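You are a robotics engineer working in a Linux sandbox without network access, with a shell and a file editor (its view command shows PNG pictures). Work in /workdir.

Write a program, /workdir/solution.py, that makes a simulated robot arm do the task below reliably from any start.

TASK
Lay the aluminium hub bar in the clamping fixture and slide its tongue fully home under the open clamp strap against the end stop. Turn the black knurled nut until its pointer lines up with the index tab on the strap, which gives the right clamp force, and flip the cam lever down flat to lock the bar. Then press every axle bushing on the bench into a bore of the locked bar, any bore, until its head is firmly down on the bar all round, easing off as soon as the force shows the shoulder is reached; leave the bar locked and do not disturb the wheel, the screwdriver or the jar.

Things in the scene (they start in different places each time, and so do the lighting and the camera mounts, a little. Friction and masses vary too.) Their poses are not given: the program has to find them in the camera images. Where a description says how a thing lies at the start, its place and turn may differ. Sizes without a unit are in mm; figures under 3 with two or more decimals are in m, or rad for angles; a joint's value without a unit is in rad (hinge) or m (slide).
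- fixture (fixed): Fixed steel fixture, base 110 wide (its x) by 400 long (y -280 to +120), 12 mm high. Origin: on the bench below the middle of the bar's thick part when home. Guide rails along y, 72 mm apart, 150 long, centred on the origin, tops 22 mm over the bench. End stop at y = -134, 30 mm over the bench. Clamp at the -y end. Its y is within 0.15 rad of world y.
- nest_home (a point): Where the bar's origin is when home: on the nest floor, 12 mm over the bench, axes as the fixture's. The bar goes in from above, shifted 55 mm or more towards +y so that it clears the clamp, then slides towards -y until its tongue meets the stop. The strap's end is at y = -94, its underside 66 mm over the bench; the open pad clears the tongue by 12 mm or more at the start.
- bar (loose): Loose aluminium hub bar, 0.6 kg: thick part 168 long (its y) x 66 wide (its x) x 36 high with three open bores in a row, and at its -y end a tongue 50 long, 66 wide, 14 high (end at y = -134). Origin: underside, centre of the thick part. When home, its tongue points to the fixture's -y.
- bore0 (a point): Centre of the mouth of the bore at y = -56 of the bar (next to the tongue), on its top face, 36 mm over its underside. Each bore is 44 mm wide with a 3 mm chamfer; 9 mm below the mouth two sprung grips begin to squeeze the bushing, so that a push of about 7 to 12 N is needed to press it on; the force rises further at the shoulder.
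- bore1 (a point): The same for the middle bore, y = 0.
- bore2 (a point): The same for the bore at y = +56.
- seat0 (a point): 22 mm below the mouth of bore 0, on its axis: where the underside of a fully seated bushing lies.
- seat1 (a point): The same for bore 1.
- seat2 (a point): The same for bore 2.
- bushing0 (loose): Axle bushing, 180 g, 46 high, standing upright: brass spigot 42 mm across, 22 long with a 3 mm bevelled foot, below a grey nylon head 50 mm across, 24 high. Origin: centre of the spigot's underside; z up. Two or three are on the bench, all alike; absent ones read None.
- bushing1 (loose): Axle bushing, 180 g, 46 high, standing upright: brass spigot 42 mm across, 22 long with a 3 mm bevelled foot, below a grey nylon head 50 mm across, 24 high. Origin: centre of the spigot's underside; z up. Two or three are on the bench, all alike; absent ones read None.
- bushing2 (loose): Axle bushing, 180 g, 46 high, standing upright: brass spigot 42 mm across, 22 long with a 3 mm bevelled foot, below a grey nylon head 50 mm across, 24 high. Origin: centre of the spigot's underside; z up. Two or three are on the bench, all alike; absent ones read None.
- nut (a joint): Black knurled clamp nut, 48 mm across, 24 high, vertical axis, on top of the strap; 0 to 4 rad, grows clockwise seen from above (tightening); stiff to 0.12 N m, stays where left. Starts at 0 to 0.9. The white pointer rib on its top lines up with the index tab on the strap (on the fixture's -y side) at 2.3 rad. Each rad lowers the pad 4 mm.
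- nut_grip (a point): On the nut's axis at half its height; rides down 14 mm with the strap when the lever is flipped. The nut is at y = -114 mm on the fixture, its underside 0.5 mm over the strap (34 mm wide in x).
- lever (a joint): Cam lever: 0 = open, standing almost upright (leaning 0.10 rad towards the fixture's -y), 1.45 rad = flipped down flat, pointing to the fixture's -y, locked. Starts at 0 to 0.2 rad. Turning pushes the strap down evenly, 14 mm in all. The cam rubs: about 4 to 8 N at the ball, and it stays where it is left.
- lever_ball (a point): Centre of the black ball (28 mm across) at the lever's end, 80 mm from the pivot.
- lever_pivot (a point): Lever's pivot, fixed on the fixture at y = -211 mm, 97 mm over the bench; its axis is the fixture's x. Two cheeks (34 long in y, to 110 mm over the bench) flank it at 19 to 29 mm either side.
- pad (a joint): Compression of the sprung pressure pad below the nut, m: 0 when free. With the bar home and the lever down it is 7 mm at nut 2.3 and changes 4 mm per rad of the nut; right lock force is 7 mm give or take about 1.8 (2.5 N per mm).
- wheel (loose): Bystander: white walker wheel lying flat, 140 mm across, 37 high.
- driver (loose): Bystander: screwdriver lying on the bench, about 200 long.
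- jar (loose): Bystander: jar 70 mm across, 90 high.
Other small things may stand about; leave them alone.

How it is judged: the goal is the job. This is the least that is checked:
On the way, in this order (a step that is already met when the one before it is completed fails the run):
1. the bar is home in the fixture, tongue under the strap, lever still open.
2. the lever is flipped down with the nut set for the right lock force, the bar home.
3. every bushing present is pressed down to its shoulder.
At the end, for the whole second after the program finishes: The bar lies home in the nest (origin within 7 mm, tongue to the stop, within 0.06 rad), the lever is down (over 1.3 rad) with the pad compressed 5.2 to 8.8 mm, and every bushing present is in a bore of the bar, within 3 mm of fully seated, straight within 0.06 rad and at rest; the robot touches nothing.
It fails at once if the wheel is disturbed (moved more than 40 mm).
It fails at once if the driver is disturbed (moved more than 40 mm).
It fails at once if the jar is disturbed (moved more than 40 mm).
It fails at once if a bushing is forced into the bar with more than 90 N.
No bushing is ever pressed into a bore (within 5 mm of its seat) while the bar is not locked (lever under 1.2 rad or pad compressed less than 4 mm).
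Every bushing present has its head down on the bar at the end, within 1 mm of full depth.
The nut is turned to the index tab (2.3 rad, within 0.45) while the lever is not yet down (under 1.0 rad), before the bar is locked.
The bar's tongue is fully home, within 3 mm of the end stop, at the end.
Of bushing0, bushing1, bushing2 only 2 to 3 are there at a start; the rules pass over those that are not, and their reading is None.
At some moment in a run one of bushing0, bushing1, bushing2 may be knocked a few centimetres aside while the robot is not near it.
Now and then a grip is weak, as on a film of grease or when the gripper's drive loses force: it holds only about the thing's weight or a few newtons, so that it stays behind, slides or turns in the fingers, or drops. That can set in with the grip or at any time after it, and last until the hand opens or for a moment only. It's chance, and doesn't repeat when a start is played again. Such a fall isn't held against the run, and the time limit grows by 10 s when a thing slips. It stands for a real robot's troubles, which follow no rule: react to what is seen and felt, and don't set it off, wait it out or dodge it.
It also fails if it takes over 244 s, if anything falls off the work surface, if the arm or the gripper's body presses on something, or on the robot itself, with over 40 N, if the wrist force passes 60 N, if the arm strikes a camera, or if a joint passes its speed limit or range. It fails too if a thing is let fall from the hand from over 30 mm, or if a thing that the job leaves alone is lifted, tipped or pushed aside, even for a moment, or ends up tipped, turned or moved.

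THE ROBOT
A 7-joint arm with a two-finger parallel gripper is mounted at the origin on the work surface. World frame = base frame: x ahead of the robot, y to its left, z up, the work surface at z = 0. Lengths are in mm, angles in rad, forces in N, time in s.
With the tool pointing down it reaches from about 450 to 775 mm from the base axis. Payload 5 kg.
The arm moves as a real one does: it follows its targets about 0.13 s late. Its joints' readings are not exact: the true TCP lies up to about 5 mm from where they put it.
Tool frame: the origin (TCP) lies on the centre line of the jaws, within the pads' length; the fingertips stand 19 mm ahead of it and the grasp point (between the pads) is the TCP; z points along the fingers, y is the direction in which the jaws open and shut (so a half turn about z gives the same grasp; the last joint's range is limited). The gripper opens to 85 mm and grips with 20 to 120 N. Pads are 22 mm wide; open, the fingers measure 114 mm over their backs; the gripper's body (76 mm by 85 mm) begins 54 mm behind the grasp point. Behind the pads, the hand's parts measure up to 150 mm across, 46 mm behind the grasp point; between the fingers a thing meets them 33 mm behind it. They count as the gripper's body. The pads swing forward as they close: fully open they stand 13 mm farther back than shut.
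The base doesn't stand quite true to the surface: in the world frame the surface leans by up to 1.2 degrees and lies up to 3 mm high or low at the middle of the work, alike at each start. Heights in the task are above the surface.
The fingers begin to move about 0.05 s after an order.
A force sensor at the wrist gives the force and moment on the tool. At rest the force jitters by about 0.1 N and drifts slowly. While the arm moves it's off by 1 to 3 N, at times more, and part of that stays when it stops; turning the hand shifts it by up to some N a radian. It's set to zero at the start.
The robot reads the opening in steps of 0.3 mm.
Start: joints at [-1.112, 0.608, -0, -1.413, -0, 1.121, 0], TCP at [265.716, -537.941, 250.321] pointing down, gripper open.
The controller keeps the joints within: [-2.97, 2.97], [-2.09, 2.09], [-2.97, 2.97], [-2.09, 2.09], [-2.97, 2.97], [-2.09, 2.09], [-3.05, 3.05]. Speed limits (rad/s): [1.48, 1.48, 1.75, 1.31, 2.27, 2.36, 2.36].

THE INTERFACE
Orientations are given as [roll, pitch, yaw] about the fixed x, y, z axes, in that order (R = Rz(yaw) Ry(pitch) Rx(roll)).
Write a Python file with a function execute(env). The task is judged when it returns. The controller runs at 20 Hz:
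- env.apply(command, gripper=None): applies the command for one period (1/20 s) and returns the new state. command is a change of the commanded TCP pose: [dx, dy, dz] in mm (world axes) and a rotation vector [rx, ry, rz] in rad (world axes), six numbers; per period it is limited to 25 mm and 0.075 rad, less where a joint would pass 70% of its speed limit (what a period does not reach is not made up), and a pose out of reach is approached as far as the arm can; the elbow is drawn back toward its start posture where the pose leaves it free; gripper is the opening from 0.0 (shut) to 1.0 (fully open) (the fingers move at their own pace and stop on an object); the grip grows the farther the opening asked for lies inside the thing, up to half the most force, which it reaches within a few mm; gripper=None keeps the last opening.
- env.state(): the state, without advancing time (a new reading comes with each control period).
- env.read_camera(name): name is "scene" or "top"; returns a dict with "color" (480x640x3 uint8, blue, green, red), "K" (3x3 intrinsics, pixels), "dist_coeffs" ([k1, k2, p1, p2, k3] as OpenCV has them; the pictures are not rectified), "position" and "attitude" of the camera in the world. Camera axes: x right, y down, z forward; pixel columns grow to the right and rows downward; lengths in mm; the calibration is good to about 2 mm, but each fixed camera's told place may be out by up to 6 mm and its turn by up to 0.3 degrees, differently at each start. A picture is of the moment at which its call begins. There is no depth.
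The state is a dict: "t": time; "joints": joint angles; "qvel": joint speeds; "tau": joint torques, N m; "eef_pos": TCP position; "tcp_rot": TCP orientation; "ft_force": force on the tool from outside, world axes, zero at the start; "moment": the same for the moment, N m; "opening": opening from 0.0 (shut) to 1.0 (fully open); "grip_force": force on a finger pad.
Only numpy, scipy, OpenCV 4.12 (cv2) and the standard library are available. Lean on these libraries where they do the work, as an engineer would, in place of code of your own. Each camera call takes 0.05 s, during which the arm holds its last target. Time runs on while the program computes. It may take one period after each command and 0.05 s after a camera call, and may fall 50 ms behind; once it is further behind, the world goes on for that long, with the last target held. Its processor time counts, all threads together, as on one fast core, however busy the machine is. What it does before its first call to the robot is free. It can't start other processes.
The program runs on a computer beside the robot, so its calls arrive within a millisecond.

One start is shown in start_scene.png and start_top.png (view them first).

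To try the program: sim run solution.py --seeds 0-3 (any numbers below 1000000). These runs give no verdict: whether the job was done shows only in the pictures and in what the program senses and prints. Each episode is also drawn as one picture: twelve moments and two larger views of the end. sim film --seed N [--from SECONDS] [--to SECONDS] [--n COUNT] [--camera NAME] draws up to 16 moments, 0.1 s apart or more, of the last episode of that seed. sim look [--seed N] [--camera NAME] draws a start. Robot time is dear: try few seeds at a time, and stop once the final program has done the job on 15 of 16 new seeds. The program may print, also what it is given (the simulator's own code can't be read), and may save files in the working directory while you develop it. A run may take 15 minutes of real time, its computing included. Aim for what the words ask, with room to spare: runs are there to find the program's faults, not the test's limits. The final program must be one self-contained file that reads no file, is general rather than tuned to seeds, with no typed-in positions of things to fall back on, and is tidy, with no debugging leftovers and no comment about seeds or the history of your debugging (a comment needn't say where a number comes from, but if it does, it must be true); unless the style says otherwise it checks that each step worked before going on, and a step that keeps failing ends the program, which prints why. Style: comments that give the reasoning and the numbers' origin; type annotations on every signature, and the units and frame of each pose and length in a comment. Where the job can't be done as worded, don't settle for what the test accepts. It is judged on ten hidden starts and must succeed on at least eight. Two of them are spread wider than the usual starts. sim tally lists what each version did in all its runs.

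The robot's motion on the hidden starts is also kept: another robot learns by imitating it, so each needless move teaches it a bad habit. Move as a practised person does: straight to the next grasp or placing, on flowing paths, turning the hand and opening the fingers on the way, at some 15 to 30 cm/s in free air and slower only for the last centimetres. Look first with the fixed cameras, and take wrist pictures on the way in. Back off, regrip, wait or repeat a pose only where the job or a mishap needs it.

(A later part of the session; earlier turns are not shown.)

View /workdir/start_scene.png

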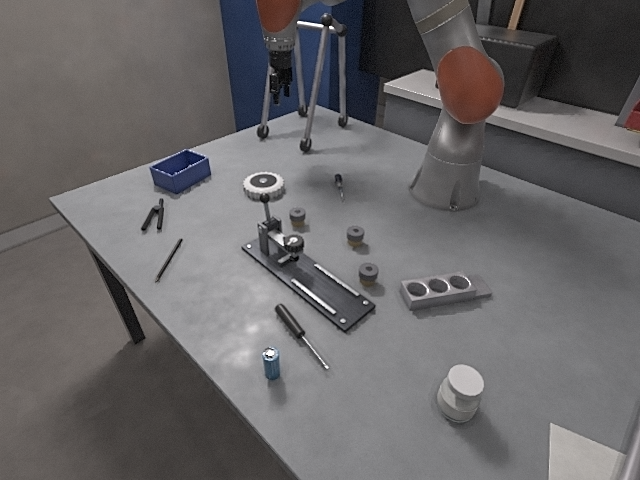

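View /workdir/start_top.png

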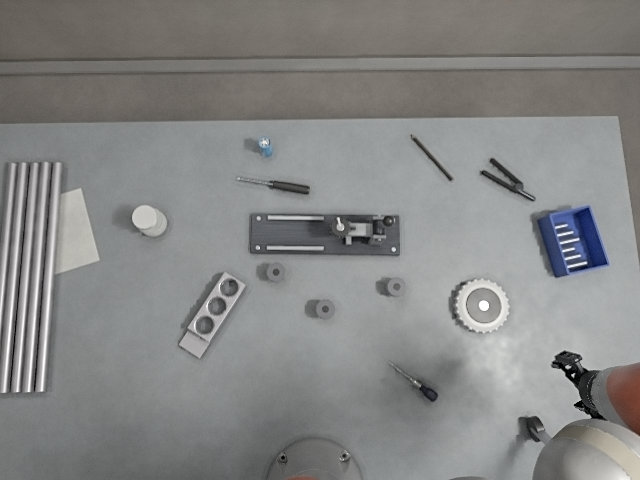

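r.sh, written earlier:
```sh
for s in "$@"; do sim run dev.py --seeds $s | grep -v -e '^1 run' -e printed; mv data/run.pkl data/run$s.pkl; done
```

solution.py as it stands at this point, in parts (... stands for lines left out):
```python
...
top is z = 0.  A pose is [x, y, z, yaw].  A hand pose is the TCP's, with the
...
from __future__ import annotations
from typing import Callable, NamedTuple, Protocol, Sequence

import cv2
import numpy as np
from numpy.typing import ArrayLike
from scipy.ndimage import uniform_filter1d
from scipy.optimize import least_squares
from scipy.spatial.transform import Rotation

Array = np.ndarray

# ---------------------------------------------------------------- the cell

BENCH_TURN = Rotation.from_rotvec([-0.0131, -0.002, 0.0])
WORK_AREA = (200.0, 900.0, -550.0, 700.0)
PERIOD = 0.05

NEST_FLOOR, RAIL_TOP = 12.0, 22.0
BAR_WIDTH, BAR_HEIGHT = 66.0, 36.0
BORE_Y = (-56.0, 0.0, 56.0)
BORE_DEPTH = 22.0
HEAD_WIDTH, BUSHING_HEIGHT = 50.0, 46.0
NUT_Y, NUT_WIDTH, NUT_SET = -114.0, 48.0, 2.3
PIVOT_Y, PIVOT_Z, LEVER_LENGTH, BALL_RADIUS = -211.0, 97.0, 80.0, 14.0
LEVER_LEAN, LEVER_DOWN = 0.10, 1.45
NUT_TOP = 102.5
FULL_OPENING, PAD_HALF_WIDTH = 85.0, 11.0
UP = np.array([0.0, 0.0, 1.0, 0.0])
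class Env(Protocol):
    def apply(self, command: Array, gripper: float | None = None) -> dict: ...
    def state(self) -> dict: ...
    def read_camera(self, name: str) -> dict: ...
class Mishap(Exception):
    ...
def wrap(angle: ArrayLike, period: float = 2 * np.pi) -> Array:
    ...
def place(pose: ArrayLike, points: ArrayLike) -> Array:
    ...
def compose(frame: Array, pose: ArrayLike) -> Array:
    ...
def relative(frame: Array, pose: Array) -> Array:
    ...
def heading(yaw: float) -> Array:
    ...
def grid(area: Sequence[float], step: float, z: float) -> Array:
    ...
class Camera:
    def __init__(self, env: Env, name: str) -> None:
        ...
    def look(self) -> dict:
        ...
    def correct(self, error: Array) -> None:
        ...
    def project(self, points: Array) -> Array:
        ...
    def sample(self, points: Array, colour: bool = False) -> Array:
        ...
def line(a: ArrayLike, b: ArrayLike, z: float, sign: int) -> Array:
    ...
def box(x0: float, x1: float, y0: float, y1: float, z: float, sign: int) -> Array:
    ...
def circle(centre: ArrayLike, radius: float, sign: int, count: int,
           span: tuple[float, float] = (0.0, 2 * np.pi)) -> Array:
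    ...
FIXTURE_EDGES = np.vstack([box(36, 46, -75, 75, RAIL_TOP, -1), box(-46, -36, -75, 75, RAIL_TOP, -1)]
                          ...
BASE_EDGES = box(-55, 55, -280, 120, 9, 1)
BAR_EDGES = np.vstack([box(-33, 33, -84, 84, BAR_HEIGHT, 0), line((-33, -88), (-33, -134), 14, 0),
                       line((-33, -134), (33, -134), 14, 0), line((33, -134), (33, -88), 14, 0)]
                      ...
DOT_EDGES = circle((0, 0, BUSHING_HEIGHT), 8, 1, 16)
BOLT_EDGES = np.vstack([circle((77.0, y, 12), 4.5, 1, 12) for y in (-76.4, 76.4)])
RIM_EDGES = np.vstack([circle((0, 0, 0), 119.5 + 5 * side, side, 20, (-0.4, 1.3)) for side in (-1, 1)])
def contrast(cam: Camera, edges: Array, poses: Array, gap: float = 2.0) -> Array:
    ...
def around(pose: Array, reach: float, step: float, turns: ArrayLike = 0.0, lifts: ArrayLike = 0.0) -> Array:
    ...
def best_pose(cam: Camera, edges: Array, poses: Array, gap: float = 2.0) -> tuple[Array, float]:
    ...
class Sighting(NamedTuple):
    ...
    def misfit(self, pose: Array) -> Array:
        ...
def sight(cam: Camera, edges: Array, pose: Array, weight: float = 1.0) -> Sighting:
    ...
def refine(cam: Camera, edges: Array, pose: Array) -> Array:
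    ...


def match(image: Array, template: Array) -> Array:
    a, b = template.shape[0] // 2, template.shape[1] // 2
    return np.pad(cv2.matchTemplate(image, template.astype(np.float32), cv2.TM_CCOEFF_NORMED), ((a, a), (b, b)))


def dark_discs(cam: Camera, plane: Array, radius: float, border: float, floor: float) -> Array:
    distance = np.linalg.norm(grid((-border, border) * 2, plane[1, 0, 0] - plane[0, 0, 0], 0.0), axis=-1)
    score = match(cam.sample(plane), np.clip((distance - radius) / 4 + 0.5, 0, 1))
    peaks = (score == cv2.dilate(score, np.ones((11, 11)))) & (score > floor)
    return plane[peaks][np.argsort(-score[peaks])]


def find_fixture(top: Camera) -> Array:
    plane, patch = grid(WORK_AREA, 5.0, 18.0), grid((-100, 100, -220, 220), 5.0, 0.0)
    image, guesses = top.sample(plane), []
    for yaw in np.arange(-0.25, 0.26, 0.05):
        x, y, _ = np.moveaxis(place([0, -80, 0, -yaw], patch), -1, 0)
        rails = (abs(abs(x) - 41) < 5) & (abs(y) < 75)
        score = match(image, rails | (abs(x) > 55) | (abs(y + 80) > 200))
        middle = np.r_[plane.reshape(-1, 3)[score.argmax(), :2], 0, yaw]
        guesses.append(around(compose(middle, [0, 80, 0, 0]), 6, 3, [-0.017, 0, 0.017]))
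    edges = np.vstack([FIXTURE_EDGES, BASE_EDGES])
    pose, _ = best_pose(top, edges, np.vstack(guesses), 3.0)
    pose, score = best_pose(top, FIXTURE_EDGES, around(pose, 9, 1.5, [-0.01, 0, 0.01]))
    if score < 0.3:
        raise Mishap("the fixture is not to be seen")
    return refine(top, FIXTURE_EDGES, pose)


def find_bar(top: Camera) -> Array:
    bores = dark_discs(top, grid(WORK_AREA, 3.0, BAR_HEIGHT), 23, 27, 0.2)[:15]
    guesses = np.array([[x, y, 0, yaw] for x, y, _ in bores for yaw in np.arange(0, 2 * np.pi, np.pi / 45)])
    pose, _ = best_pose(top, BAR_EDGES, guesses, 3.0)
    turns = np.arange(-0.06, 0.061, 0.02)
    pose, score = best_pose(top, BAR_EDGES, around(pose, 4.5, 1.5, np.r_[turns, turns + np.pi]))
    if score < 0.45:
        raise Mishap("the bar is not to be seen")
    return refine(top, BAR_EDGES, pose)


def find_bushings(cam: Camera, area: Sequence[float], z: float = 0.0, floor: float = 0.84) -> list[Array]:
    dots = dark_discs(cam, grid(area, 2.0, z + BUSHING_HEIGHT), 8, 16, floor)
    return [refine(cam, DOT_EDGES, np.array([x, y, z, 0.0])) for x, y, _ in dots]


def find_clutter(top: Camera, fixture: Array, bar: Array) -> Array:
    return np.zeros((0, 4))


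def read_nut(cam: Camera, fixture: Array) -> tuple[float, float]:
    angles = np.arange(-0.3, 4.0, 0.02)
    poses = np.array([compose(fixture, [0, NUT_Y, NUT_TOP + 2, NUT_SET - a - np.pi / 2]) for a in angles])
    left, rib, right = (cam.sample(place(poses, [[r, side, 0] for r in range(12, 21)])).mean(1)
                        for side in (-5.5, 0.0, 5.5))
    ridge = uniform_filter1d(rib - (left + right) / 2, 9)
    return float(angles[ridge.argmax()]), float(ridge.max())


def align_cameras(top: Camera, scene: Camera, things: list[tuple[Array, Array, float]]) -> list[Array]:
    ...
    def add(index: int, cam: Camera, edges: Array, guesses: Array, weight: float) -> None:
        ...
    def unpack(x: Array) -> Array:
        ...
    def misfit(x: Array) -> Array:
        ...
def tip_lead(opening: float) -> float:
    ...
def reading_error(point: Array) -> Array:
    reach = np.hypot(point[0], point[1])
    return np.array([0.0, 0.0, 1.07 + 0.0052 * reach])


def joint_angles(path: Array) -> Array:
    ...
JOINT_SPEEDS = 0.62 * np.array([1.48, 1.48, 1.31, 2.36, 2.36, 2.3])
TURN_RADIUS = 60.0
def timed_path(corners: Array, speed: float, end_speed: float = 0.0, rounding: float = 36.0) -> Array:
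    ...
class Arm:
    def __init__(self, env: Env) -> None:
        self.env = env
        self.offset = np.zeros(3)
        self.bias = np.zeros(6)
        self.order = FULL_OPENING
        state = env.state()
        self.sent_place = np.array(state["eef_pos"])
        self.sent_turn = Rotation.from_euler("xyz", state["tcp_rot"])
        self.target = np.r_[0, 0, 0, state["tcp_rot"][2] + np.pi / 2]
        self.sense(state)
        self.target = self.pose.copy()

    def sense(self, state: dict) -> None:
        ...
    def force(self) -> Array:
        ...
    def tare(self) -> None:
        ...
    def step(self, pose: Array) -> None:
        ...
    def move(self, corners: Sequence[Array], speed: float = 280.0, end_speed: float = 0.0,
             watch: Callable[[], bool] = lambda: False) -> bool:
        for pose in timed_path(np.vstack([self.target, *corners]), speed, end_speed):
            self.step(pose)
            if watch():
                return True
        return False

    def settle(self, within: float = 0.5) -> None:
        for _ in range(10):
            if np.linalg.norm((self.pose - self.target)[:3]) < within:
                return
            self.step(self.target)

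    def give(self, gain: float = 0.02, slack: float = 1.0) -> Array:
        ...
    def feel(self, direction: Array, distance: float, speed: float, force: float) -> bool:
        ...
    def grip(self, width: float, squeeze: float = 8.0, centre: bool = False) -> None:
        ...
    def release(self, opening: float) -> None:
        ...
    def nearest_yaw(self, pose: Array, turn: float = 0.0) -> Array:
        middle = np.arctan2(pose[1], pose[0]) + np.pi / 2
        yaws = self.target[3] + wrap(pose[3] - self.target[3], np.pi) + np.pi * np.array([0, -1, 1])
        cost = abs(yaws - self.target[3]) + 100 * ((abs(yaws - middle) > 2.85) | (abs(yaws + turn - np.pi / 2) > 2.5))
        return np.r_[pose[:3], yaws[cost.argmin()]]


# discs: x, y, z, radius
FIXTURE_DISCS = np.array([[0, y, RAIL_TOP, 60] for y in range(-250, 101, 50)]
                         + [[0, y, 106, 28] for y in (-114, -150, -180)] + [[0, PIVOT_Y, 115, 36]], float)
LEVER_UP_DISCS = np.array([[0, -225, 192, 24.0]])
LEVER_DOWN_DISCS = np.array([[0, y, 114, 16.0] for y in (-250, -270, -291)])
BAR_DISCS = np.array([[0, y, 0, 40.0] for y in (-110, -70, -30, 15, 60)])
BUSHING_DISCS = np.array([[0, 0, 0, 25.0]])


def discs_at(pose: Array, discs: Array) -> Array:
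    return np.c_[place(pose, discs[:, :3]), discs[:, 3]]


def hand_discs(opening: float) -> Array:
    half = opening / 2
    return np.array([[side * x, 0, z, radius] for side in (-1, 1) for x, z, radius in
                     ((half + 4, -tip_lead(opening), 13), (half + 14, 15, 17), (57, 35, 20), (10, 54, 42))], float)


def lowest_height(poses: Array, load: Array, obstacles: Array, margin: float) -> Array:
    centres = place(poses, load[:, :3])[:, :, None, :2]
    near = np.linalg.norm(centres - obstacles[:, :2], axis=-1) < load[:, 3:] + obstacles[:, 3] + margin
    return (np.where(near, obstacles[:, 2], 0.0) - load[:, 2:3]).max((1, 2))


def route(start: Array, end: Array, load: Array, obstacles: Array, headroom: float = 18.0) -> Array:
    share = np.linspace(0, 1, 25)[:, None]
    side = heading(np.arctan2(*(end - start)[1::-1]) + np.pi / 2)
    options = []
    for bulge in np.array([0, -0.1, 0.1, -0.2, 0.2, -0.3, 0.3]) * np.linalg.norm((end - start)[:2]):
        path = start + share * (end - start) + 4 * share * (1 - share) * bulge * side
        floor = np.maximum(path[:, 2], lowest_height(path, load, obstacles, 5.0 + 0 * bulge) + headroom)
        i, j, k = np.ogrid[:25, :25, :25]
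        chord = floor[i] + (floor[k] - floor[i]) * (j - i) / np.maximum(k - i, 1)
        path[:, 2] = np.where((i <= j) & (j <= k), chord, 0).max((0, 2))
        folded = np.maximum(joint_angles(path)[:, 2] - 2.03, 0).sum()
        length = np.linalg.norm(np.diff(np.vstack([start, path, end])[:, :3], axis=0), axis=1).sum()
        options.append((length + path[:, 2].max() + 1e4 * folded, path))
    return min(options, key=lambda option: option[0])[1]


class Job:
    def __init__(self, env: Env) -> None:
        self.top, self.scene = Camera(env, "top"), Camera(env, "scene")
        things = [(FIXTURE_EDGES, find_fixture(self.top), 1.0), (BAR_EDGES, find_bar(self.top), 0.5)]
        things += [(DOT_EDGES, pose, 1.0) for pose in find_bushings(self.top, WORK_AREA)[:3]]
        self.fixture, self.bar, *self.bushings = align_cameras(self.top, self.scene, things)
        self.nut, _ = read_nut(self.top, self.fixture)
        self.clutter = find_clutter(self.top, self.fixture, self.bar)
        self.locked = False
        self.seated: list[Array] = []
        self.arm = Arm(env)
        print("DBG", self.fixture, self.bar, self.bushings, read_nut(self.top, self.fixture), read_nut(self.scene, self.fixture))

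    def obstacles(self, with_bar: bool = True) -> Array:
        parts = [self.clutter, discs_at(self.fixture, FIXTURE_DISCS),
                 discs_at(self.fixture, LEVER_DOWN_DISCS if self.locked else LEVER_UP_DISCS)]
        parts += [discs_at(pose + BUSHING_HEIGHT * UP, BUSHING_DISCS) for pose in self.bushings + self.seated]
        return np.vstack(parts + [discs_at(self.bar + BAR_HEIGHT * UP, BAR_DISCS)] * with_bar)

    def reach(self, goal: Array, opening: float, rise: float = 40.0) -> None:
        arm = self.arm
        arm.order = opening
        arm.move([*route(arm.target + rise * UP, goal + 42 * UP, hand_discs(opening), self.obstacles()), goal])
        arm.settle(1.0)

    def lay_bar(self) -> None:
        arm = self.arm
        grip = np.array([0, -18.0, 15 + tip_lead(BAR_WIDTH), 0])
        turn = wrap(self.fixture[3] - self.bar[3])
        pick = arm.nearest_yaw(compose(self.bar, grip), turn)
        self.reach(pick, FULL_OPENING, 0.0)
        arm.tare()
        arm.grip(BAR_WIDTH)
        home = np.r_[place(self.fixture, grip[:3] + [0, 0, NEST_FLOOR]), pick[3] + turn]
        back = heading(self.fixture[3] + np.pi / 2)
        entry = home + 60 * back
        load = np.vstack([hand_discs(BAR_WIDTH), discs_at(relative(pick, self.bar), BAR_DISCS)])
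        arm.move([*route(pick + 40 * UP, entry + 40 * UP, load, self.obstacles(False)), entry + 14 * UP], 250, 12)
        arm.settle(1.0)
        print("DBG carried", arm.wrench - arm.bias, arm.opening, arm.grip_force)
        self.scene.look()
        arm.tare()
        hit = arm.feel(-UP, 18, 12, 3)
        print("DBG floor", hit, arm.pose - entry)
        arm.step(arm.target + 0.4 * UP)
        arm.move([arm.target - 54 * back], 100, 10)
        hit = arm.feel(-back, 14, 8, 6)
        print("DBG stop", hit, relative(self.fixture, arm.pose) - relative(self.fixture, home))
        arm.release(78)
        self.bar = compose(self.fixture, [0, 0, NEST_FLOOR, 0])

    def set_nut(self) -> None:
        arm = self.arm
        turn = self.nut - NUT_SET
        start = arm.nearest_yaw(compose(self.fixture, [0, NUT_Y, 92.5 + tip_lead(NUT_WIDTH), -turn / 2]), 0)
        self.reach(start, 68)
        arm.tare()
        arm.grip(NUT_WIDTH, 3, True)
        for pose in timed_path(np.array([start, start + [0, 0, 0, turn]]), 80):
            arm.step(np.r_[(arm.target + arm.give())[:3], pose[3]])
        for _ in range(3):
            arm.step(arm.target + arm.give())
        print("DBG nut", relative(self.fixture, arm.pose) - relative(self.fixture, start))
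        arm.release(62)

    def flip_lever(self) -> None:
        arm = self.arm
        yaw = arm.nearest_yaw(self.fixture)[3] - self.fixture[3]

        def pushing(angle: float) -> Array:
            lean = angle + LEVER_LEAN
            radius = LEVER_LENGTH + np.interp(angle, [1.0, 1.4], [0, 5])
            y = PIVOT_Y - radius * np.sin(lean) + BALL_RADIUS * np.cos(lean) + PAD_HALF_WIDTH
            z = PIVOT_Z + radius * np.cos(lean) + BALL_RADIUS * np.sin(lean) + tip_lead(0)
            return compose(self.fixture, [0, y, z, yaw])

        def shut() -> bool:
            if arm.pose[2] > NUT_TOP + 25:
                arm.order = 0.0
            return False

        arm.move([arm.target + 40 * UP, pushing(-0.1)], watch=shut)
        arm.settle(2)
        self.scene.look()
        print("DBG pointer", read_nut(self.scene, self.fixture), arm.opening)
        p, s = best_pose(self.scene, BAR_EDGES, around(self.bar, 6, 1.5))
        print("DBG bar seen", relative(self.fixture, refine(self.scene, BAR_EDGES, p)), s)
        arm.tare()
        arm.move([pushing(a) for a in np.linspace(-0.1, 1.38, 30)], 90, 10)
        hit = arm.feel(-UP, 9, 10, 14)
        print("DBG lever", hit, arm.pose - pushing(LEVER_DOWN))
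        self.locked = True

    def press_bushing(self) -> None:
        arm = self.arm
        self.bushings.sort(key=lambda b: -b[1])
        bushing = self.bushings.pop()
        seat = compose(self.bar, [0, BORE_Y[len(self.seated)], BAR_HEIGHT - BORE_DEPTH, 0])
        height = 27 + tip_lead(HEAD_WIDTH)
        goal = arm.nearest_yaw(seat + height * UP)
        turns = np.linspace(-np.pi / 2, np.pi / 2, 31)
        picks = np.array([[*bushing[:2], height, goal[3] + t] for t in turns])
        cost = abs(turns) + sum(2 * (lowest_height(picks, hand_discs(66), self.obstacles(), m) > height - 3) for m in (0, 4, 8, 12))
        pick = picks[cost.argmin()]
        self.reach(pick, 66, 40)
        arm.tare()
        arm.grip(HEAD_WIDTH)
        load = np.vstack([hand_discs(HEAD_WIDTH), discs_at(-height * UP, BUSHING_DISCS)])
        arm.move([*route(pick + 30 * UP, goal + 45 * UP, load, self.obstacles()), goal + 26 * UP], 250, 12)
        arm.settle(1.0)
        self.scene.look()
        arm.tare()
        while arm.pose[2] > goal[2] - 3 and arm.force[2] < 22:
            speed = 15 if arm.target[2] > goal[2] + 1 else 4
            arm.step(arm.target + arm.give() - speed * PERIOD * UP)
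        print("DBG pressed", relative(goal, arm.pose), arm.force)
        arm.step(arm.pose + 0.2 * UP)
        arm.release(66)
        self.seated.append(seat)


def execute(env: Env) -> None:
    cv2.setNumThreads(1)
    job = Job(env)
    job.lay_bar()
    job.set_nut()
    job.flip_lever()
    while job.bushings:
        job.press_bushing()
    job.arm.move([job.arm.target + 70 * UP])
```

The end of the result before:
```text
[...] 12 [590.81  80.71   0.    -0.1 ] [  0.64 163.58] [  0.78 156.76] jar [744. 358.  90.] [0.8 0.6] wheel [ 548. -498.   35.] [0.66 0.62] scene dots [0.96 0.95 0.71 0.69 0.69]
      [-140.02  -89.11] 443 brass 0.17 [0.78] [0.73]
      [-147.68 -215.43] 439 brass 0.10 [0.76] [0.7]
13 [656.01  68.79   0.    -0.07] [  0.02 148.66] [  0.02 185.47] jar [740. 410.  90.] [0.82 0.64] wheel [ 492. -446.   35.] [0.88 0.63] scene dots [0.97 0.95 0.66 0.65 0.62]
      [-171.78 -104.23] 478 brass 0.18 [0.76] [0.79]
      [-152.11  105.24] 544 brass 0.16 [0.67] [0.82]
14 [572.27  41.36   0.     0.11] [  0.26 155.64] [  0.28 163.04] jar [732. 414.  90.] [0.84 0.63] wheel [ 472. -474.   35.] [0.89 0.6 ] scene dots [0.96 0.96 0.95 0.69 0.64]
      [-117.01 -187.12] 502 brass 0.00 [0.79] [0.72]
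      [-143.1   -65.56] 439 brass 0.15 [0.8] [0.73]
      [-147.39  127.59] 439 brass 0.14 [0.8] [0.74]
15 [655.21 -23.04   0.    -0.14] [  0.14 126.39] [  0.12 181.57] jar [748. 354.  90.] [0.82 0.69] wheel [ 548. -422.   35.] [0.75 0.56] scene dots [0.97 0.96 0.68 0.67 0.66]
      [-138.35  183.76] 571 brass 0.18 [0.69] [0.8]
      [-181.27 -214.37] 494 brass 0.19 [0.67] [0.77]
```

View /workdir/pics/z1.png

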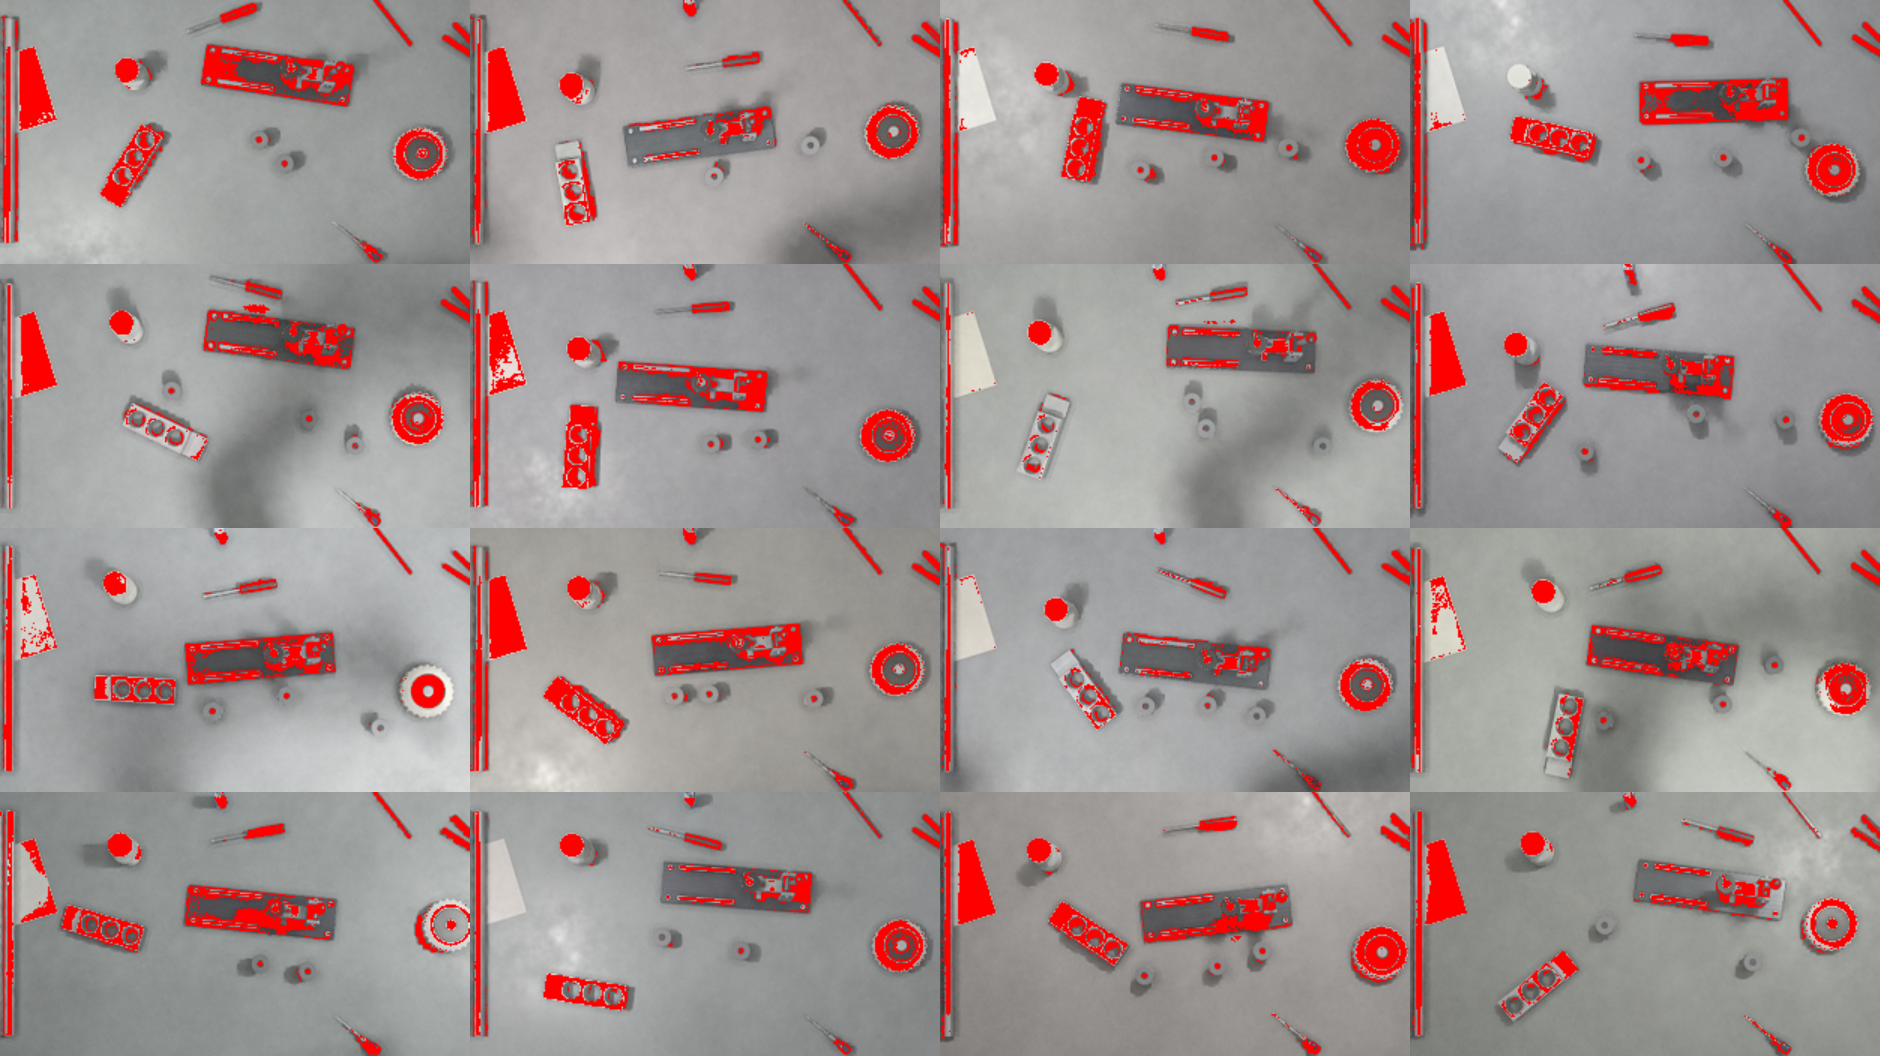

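```bash
cd /workdir; python3 - <<'E'
s=open('solution.py').read()
def between(a,b,new):
    global s
    i=s.index(a); j=s.index(b,i) if b else len(s)
    s=s[:i]+new+s[j:]
s=s.replace("WORK_AREA = (200.0, 900.0, -550.0, 700.0)","WORK_AREA = (180.0, 900.0, -620.0, 660.0)")
between("def dark_discs","def find_fixture",'''def disc_match(cam: Camera, plane: Array, radius: float, border: float) -> Array:
    distance = np.linalg.norm(grid((-border, border) * 2, plane[1, 0, 0] - plane[0, 0, 0], 0.0), axis=-1)
    return match(cam.sample(plane), np.clip((distance - radius) / 4 + 0.5, 0, 1))


def peaks(plane: Array, score: Array, floor: float) -> Array:
    chosen = (score == cv2.dilate(score, np.ones((11, 11)))) & (score > floor)
    return plane[chosen][np.argsort(-score[chosen])]


''')
s=s.replace("    bores = dark_discs(top, grid(WORK_AREA, 3.0, BAR_HEIGHT), 23, 27, 0.2)[:15]\n","    plane = grid(WORK_AREA, 3.0, BAR_HEIGHT)\n    bores = peaks(plane, disc_match(top, plane, 23, 27), 0.2)[:25]\n")
between("def find_bushings","def read_nut",'''def find_dots(cam: Camera, area: Sequence[float], floor: float) -> list[Array]:
    plane = grid(area, 2.0, BUSHING_HEIGHT)
    return [refine(cam, DOT_EDGES, np.array([x, y, 0.0, 0.0]))
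            for x, y, _ in peaks(plane, disc_match(cam, plane, 8, 16), floor)]


def raise_to_match(top: Camera, scene: Camera, edges: Array, pose: Array) -> tuple[Array, float]:
    ray = np.r_[top.place - pose[:3] - [0, 0, edges[:, 2].max()], 0.0]
    return best_pose(scene, edges, pose + np.outer(np.arange(-1.0, 76.0), ray / ray[2]))


def find_clutter(top: Camera, scene: Camera, known: Array) -> Array:
    discs = []
    for z, radius, border, sign, size in ((90.0, 33, 40, -1, 45.0), (37.0, 45, 52, 1, 76.0)):
        plane = grid(WORK_AREA, 4.0, z)
        score = sign * (disc_match(top, plane, radius, border) + disc_match(scene, plane, radius, border))
        discs.append([*plane.reshape(-1, 3)[score.argmax()], size])
    plane = grid(WORK_AREA, 4.0, 20.0)
    image = np.clip(top.sample(plane, colour=True), 1, 255).astype(np.uint8)
    ratio = image / cv2.medianBlur(image, 51)
    odd = (ratio.max(2) < 0.45) | (ratio.min(2) > 1.35) | (np.ptp(ratio, axis=2) > 0.2)
    spots = plane[::5, ::5][cv2.blur(odd.astype(np.float32), (5, 5))[::5, ::5] > 0.4]
    known = np.vstack([known, discs])
    return np.array(discs + [[x, y, 50.0, 18.0] for x, y, _ in spots
                             if (np.hypot(known[:, 0] - x, known[:, 1] - y) > known[:, 3] + 25).all()])


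''')
s=s.replace("NUT_TOP + 2, NUT_SET","NUT_TOP + 4, NUT_SET")
s=s.replace("return np.array([0.0, 0.0, 1.07 + 0.0052 * reach])","return np.array([-0.006 * point[1], 0.006 * point[0], 1.07 + 0.0052 * reach])")
between("    def settle","# discs: x",'''    def settle(self, within: float = 1.5) -> None:
        for _ in range(20):
            if np.linalg.norm((self.pose - self.target)[:3]) < within:
                return
            before = self.pose
            self.step(self.target)
            if np.linalg.norm(self.pose - before) < 0.05:
                self.resync()
        raise Mishap("the arm did not get to where it was sent")

    def give(self, vertical: bool = False) -> Array:
        excess = self.force - np.clip(self.force, -1.0, 1.0)
        return np.clip(excess * [0.02, 0.02, 0.008 * vertical, 0], -0.6, 0.6)

    def back_off(self, direction: Array, distance: float = 0.3) -> None:
        self.step(self.target + direction * ((self.pose - self.target) @ direction - distance))

    def feel(self, direction: Array, distance: float, speed: float, force: float) -> bool:
        for _ in range(int(distance / (speed * PERIOD))):
            self.step(self.target + direction * speed * PERIOD)
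            if -self.force @ direction > force:
                self.back_off(direction)
                return True
        return False

    def grip(self, width: float, squeeze: float) -> None:
        self.tare()
        for _ in range(20):
            self.order = max(min(self.order - 3.0, width + 3), width - squeeze)
            before = self.opening
            self.step(self.target + self.give(vertical=True))
            if self.order == width - squeeze and abs(self.opening - before) < 0.4:
                break
        if abs(self.opening - width) > 4 or self.grip_force < 0.2:
            raise Mishap(f"the fingers closed to {self.opening:.0f} mm on a thing {width:.0f} mm wide")

    def empty(self) -> bool:
        return self.opening < self.order + 2.0

    def release(self, opening: float) -> None:
        self.order, held = opening, self.opening
        for _ in range(12):
            self.step(self.target)
            if self.opening > min(held + 6, opening - 1):
                break

    def facing(self, pose: Array, turn: float = 0.0, end: Array | None = None) -> Array:
        end = pose if end is None else end
        yaws = self.target[3] + wrap(pose[3] - self.target[3], np.pi) + np.pi * np.array([0, -1, 1])
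        wrist = np.maximum(abs(np.arctan2(pose[1], pose[0]) + np.pi / 2 - yaws),
                           abs(np.arctan2(end[1], end[0]) + np.pi / 2 - yaws - turn))
        cost = abs(yaws - self.target[3]) + 100 * np.maximum(wrist - 2.9, 0)
        return np.r_[pose[:3], yaws[cost.argmin()]]


''')
between("        state = env.state()\n","    def sense",'''        self.resync()
        self.target = np.r_[0, 0, 0, env.state()["tcp_rot"][2] + np.pi / 2]
        self.sense(env.state())
        self.target = self.pose.copy()

    def resync(self) -> None:
        state = self.env.state()
        self.sent_place, self.sent_turn = np.array(state["eef_pos"]), Rotation.from_euler("xyz", state["tcp_rot"])

''')
between("# discs: x","def discs_at",'''BASE_DISCS = np.array([[0, y, RAIL_TOP, 60] for y in range(-250, 101, 50)] + [[0, PIVOT_Y, 115, 36]], float)
OPEN_CLAMP_DISCS = np.array([[0, NUT_Y, 107, 24.5], [0, -148, 92, 24], [0, -180, 80, 24], [0, -225, 192, 24]])
SHUT_CLAMP_DISCS = np.vstack([OPEN_CLAMP_DISCS[:3] - 14 * UP, [[0, y, 114, 16.0] for y in (-250, -270, -291)]])
BAR_DISCS = np.array([[x, y, 0, 22.0] for x in (-17, 17) for y in np.linspace(-118, 68, 7)])
BUSHING_DISCS = np.array([[0, 0, 0, 25.0]])


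''')
between("def lowest_height",None,'''def lowest_height(poses: Array, load: Array, obstacles: Array, margin: float) -> Array:
    centres = place(poses, load[:, :3])[..., :2]
    distance = cdist(centres.reshape(-1, 2), obstacles[:, :2]).reshape(*centres.shape[:-1], -1)
    near = distance < load[:, 3:] + obstacles[:, 3] + margin
    return ((near * obstacles[:, 2]).max(-1, initial=0.0) - load[:, 2]).max(-1)


def crowding(poses: Array, opening: float, obstacles: Array) -> Array:
    return sum(lowest_height(poses, hand_discs(opening), obstacles, margin) > poses[:, 2] - 2
               for margin in (-8, -4, 0, 4, 8))


def route(start: Array, end: Array, load: Array, obstacles: Array) -> Array:
    count, travel = 25, np.linalg.norm((end - start)[:2])
    share = np.linspace(0, 1, count)[:, None]
    straight = start + share * (end - start)
    side = travel * heading(np.arctan2(*(end - start)[1::-1]) + np.pi / 2)
    swerves = (0, -0.15, 0.15, -0.35, 0.35)
    paths = np.array([straight + 3 * share * (1 - share) * (a * (1 - share) + b * share) * side
                      for a in swerves for b in swerves if a * b >= 0])
    nearby = cdist(obstacles[:, :2], straight[:, :2]).min(1) < 0.27 * travel + 220
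    floors = np.maximum(straight[:, 2], lowest_height(paths, load, obstacles[nearby], 8.0) + 18.0)
    i, j, k = np.ogrid[:count, :count, :count]
    weight, spanned = (j - i) / np.maximum(k - i, 1), (i <= j) & (j <= k)
    costs = []
    for path, floor in zip(paths, floors):
        path[:, 2] = (spanned * (floor[i] + (floor[k] - floor[i]) * weight)).max((0, 2))
        elbow = joint_angles(path)[:, 2]
        length = np.linalg.norm(np.diff(np.vstack([start, path, end])[:, :3], axis=0), axis=1).sum()
        costs.append(length + path[:, 2].max() + 1e3 * abs(elbow - np.clip(elbow, 0.45, 2.05)).sum())
    return paths[np.argmin(costs)]


BAR_OPENING, NUT_OPENING, HEAD_OPENING = 82.0, 66.0, 66.0
TRIES = 4


class Job:
    def __init__(self, env: Env) -> None:
        self.top, self.scene = Camera(env, "top"), Camera(env, "scene")
        things = [(FIXTURE_EDGES, find_fixture(self.top), 1.0), (BAR_EDGES, find_bar(self.top), 0.5)]
        things += [(DOT_EDGES, pose, 1.0) for pose in find_dots(self.top, WORK_AREA, 0.85)[:3]]
        self.fixture, self.bar = align_cameras(self.top, self.scene, things)[:2]
        self.nut = read_nut(self.top, self.fixture)[0]
        self.home = self.locked = False
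        self.filled: set[int] = set()
        self.bushings = self.find_bushings()
        self.clutter = np.zeros((0, 4))
        self.clutter = find_clutter(self.top, self.scene, self.obstacles())
        self.count = max(len(self.bushings), 2)
        self.arm = Arm(env)
        print("DBG", self.fixture, self.bar, [relative(self.fixture, b)[:3] for b in self.bushings], self.nut)

    def seat(self, bore: int) -> Array:
        return compose(self.bar, [0, BORE_Y[bore], BAR_HEIGHT - BORE_DEPTH, 0])

    def obstacles(self, without: Array | None = None) -> Array:
        parts = [self.clutter, discs_at(self.fixture, BASE_DISCS),
                 discs_at(self.fixture, SHUT_CLAMP_DISCS if self.locked else OPEN_CLAMP_DISCS)]
        parts += [discs_at(pose + BUSHING_HEIGHT * UP, BUSHING_DISCS)
                  for pose in self.bushings + [self.seat(bore) for bore in self.filled] if pose is not without]
        if self.bar is not without:
            parts.append(discs_at(self.bar + BAR_HEIGHT * UP, BAR_DISCS))
        return np.vstack(parts)

    def find_bushings(self) -> list[Array]:
        sure = len(find_dots(self.top, WORK_AREA, 0.88))
        found = []
        for rank, dot in enumerate(find_dots(self.top, WORK_AREA, 0.78)):
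            pose, score = raise_to_match(self.top, self.scene, DOT_EDGES, dot)
            if pose[2] < 4 or score < 0.5 or contrast(self.scene, DOT_EDGES, dot[None])[0] > 0.45:
                pose = dot
            seated = any(np.hypot(*(pose - self.seat(bore))[:2]) < 15 for bore in self.filled)
            if (rank < sure or score > 0.5) and not seated:
                found.append(pose)
        return found[:len(BORE_Y) - len(self.filled)]

    def spot_bushing(self, index: int) -> bool:
        x, y, z, _ = known = self.bushings[index]
        if best_pose(self.scene, DOT_EDGES, around(known, 1, 1))[1] > 0.5:
            return True
        taken = self.obstacles(without=known)
        for dot in find_dots(self.scene, (x - 100, x + 100, y - 100, y + 100), 0.82):
            if z == 0 and (np.hypot(*(taken - dot).T[:2]) > taken[:, 3]).all():
                self.bushings[index] = dot
                print("DBG moved", dot - known, np.hypot(*dot[:2]))
                return True
        return False

    def look_again(self) -> None:
        arm = self.arm
        bearing = -1.1 if self.locked else -0.55
        lookout = arm.facing(520 * heading(bearing) + [0, 0, 220, arm.target[3]])
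        arm.move(route(arm.target + 40 * UP, lookout, hand_discs(arm.order), self.obstacles()))
        arm.settle(10)
        self.top.look()
        self.scene.look()
        if not self.home:
            self.bar, _ = raise_to_match(self.top, self.scene, BAR_EDGES, find_bar(self.top))
        elif not self.locked:
            self.nut = read_nut(self.top, self.fixture)[0]
        else:
            self.bushings = self.find_bushings()
        print("DBG again", relative(self.fixture, self.bar), self.nut, [relative(self.fixture, b)[:3] for b in self.bushings])

    def reach(self, goal: Array, opening: float, watch: Callable[[], bool] = lambda: False) -> bool:
        arm = self.arm
        start = arm.target + (40 * UP if arm.target[2] < 200 else 0)
        way = route(start, goal + 42 * UP, hand_discs(max(opening, arm.order)), self.obstacles())

        def on_the_way() -> bool:
            if arm.pose[2] > start[2] - 15:
                arm.order = opening
            return watch()

        if arm.move([*way, goal], watch=on_the_way):
            return False
        arm.settle()
        return True

    def carry(self, name: str, thing: Array, discs: Array, goal: Array) -> None:
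        arm = self.arm
        load = np.vstack([hand_discs(arm.opening), discs_at(relative(arm.target, thing), discs)])
        way = route(arm.target + 35 * UP, goal + 22 * UP, load, self.obstacles(without=thing))
        if arm.move([*way, goal], 250, 15, arm.empty):
            raise Mishap(f"the {name} slipped out of the fingers")
        for _ in range(4):
            arm.step(arm.target - 15 * PERIOD * UP)
        arm.tare()

    def lay_bar(self) -> None:
        arm = self.arm
        turn = wrap(self.fixture[3] - self.bar[3])
        shifts = np.array([0, -12, 12, -24, 24])
        grips = [np.array([0, -18.0 + shift, 15 + tip_lead(BAR_WIDTH), 0]) for shift in shifts]
        picks = np.array([compose(self.bar, grip) for grip in grips])
        choice = crowding(picks, BAR_OPENING, self.obstacles(without=self.bar)).argmin()
        pick = arm.facing(picks[choice], turn, self.fixture)
        home = np.r_[place(self.fixture, (grips[choice] + NEST_FLOOR * UP)[:3]), pick[3] + turn]
        inward = heading(self.fixture[3] - np.pi / 2)
        self.reach(pick, BAR_OPENING)
        arm.grip(BAR_WIDTH, 9)
        self.carry("bar", self.bar, BAR_DISCS, home - 66 * inward + 18 * UP)
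        landed = arm.feel(-UP, 19, 15, 4)
        print("DBG floor", landed, (arm.pose - home)[2])
        if not landed or arm.pose[2] > home[2] + 4:
            raise Mishap("the bar did not come down on the nest's floor")
        arm.step(arm.target + 0.5 * UP)
        arm.move([arm.target + inward * ((home - arm.target) @ inward - 6)], 110, 10)
        stopped = arm.feel(inward, 12, 10, 6)
        print("DBG stop", stopped, (arm.pose - home) @ inward)
        if not stopped or abs((arm.pose - home) @ inward) > 5:
            raise Mishap("the bar did not meet the end stop")
        arm.release(78)
        self.bar, self.home = compose(self.fixture, NEST_FLOOR * UP), True

    def set_nut(self) -> None:
        arm = self.arm
        turn = self.nut - NUT_SET
        start = arm.facing(compose(self.fixture, [0, NUT_Y, 92.0 + tip_lead(NUT_WIDTH), -turn / 2]), turn)
        self.reach(start, NUT_OPENING)
        arm.grip(NUT_WIDTH, 3)
        track = []
        for pose in timed_path(np.array([start, start + [0, 0, 0, turn]]), 80):
            arm.step(np.r_[(arm.target + arm.give(vertical=True))[:3], pose[3]])
            track.append(arm.pose - start)
        for _ in range(2):
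            arm.step(arm.target + arm.give(vertical=True))
        arm.release(60)
        x, y, _, yaw = np.array(track).T
        centre = np.linalg.lstsq(np.c_[np.ones_like(yaw), np.exp(1j * yaw)], x + 1j * y, rcond=None)[0]
        print("DBG nut", start[:2], centre)
        arm.move([arm.target + 40 * UP, self.pushing(-0.1)], watch=self.shut_above_nut)
        self.scene.look()
        self.nut, clarity = read_nut(self.scene, self.fixture)
        pose, score = best_pose(self.scene, BAR_EDGES, around(self.bar, 9, 1.5))
        print("DBG pointer", self.nut, clarity, relative(self.fixture, refine(self.scene, BAR_EDGES, pose)) * [1, 1, 1, 1000], score)

    def shut_above_nut(self) -> bool:
        if self.arm.pose[2] > NUT_TOP + 28:
            self.arm.order = 0.0
        return False

    def pushing(self, angle: float) -> Array:
        lean = angle + LEVER_LEAN
        radius = LEVER_LENGTH + np.interp(angle, [1.0, 1.4], [0, 4])
        y = PIVOT_Y - radius * np.sin(lean) + BALL_RADIUS * np.cos(lean) + PAD_HALF_WIDTH
        z = PIVOT_Z + radius * np.cos(lean) + BALL_RADIUS * np.sin(lean) + tip_lead(0)
        return self.arm.facing(compose(self.fixture, [0, y, z, 0]))

    def flip_lever(self) -> None:
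        arm = self.arm
        arm.tare()
        arm.move([self.pushing(angle) for angle in np.linspace(-0.1, 1.41, 30)], 110, 10)
        stopped = arm.feel(-UP, 9, 10, 12)
        print("DBG lever", stopped, (arm.pose - self.pushing(LEVER_DOWN))[2])
        if not stopped:
            raise Mishap("the lever's end of travel was not felt")
        self.locked = True

    def press_bushing(self) -> None:
        arm = self.arm
        if not self.bushings:
            raise Mishap("a bushing is missing")
        self.scene.look()
        for index in range(len(self.bushings)):
            self.spot_bushing(index)
        self.bushings.sort(key=lambda pose: relative(self.fixture, pose)[1])
        bore = min(set(range(3)) - self.filled)
        height = 27 + tip_lead(HEAD_WIDTH)
        goal = arm.facing(self.seat(bore) + height * UP)
        while True:
            bushing = self.bushings[0]
            turns = np.linspace(-np.pi / 2, np.pi / 2, 31)
            picks = np.array([[*(bushing + height * UP)[:3], goal[3] + turn] for turn in turns])
            pick = picks[np.argmin(abs(turns) + 2 * crowding(picks, HEAD_OPENING, self.obstacles(without=bushing))
                                   + 100 * (abs(joint_angles(picks)[:, 4] + np.pi / 2) > 2.9))]
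            looks = [60.0, 80.0]

            def moved() -> bool:
                if not looks or np.linalg.norm((arm.pose - pick)[:3]) > looks[-1]:
                    return False
                looks.pop()
                self.scene.look()
                if self.spot_bushing(0):
                    looks.clear()
                    return np.linalg.norm((self.bushings[0] - bushing)[:2]) > 3
                print("DBG unseen")
                if not looks:
                    raise Mishap("the bushing is not where it was")
                return False

            if self.reach(pick, HEAD_OPENING, moved):
                break
        arm.grip(HEAD_WIDTH, 9)
        self.carry("bushing", self.bushings.pop(0), BUSHING_DISCS, goal + 27 * UP)
        while arm.pose[2] > goal[2] - 2 and arm.force[2] < 20:
            speed = 18 if arm.target[2] > goal[2] + 1.5 and arm.force[2] < 14 else 5
            arm.step(arm.target + arm.give() - speed * PERIOD * UP)
        print("DBG pressed", relative(goal, arm.pose), arm.force)
        shouldered = arm.force[2] >= 20 and arm.pose[2] < goal[2] + 1.2
        arm.back_off(-UP)
        arm.release(HEAD_OPENING)
        if not shouldered:
            raise Mishap("the shoulder was not felt at the right depth")
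        self.filled.add(bore)

    def run(self) -> None:
        failures = 0
        while len(self.filled) < self.count:
            step = (self.lay_bar if not self.home else self.press_bushing if self.locked
                    else self.set_nut if abs(self.nut - NUT_SET) > 0.2 else self.flip_lever)
            try:
                step()
            except Mishap as mishap:
                print(f"{step.__name__}: {mishap}")
                failures += 1
                if failures == 2:
                    return
                self.arm.release(FULL_OPENING)
                self.look_again()
        self.arm.move([self.arm.target + 70 * UP])
        print("DBG end")


def execute(env: Env) -> None:
    cv2.setNumThreads(1)
    Job(env).run()
''')
s=s.replace("from scipy.spatial.transform","from scipy.spatial.distance import cdist\nfrom scipy.spatial.transform")
open('solution.py','w').write(s)
E
sh r.sh 0 1 3 4
```

```text
seed 0: stopped at 31.11 s: the force at the wrist passed 60 N (31.11 s, 0.32 s of it while the program computed)
  peaks (forces smoothed over 0.04 s; joint_speed as a share of its limit): {'wrist_N': 72.1, 'joint_speed': 0.64}
     0.00 DBG [716.58  38.59   0.    -0.15] [479.88 338.82   0.     4.15] [array([-235.48, -132.88,    0.  ]), array([-183.3 ,  -56.88,    0.  ])] 0.22000000000000047
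     8.37 DBG floor True 0.8586292915449931
     9.72 DBG stop True -2.08554038800686
    13.62 DBG nut [699.93 -74.19] [0.04+1.61j 0.65-0.73j]
    14.77 DBG pointer 2.4000000000000026 139.68312072753906 [-0.51  1.72 12.    1.85] 0.7349991551440659
    16.72 DBG lever True -1.1579310730220698
    23.22 DBG pressed [ 0.16  0.   -2.2  -0.  ] [-1.36  0.57  6.66  0.  ]
    23.42 press_bushing: the shoulder was not felt at the right depth
    26.42 DBG again [ 0.  0. 12.  0.] 2.4000000000000026 [array([ -0.  , -55.13,  28.  ]), array([-183.33,  -56.75,    0.  ])]
seed 0 drawn, picture: /workdir/pics/film_21_0.png
seed 1: ran (33.9 s, 0.3 s of it while the program computed)
  peaks (forces smoothed over 0.04 s; joint_speed as a share of its limit): {'wrist_N': 28.64, 'joint_speed': 0.56}
     0.00 DBG [527.62 167.76   0.     0.13] [389.52 421.53   0.     1.75] [array([-112.4 , -106.35,    0.  ]), array([ -65.32, -367.51,    0.  ])] 0.8000000000000009
     8.15 DBG floor True 0.03463937161762942
     9.45 DBG stop True -2.1600544618207564
    12.85 DBG nut [542.82  54.77] [ 0.96+0.74j -0.36-0.01j]
    13.85 DBG pointer 2.4200000000000026 136.27816772460938 [-0.99  1.3  12.    1.12] 0.7490177627939189
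    15.80 DBG lever True -1.3940912295980183
    21.40 DBG pressed [-0.03 -0.01  0.5  -0.  ] [-4.78 -0.83 23.02  0.  ]
    22.50 DBG unseen
    22.60 DBG unseen
    22.60 press_bushing: the bushing is not where it was
    25.40 DBG again [ 0.  0. 12.  0.] 2.4200000000000026 [array([-112.42, -106.37,    0.  ])]
    31.85 DBG pressed [ 0.01  0.02  0.43 -0.  ] [-5.56 -1.66 25.73  0.  ]
    32.60 DBG end
seed 1 drawn, picture: /workdir/pics/film_22_1.png
seed 3: ran (35.61 s, 0.36 s of it while the program computed)
  peaks (forces smoothed over 0.04 s; joint_speed as a share of its limit): {'wrist_N': 24.36, 'joint_speed': 0.61}
     0.00 DBG [634.88 -31.23   0.     0.02] [532.68 301.06   0.     2.92] [array([-156.79,  -98.78,    0.  ]), array([-158.34,  117.6 ,    0.  ]), array([-109.41, -305.16,    0.  ])] 0.5200000000000007
     8.76 DBG floor True 0.0008395506625902271
    10.31 DBG stop True 0.048079291461403044
    13.96 DBG nut [ 637.6 -145.2] [ 0.33+0.38j -0.15-0.13j]
    15.06 DBG pointer 2.4000000000000026 135.82467651367188 [-1.16  1.91 12.    1.37] 0.6184709318982096
    17.01 DBG lever True -1.2760953421141892
    22.66 DBG pressed [ 0.04 -0.05  0.38 -0.  ] [-6.12  0.53 24.75  0.  ]
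    28.11 DBG pressed [-0.07 -0.01  0.49 -0.  ] [-5.25 -0.36 20.72  0.  ]
    33.56 DBG pressed [ 0.05  0.01  0.43 -0.  ] [-5.65 -0.66 23.3   0.  ]
    34.31 DBG end
seed 3 drawn, picture: /workdir/pics/film_23_3.png
seed 4: ran (46.52 s, 0.37 s of it while the program computed)
  peaks (forces smoothed over 0.04 s; joint_speed as a share of its limit): {'wrist_N': 23.73, 'joint_speed': 0.62}
     0.00 DBG [714.38  33.73   0.    -0.13] [463.26 281.06   0.     5.84] [array([-260.84, -313.29,    0.  ]), array([-178.04,  183.65,    0.  ]), array([-204.94, -184.22,    0.  ])] 0.7600000000000009
     7.77 DBG floor True 0.6400830223040117
     9.42 DBG stop True 1.1460062828850037
    12.87 DBG nut [699.97 -79.35] [ 1.97+0.61j -0.66+0.38j]
    13.87 DBG pointer 2.4200000000000026 125.8452377319336 [-2.91  2.34 12.    0.37] 0.7880527321965678
    15.82 DBG lever True -1.192755958525339
    22.37 DBG pressed [-0.02  0.04  0.48 -0.  ] [-6.12  1.27 23.21  0.  ]
    28.92 DBG pressed [-0.13  0.02 -2.15 -0.  ] [-1.44 -0.18  6.13  0.  ]
    29.12 press_bushing: the shoulder was not felt at the right depth
    32.27 DBG again [ 0.  0. 12.  0.] 2.4200000000000026 [array([-1.73,  0.52, 26.  ]), array([-178.04,  183.76,    0.  ])]
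    38.57 DBG pressed [-0.09  0.37  0.41  0.  ] [-6.81  1.25 24.35  0.  ]
    44.47 DBG pressed [-0.07  0.06  0.41 -0.  ] [-6.95  0.13 23.17  0.  ]
    45.22 DBG end
seed 4 drawn, picture: /workdir/pics/film_24_4.png
```

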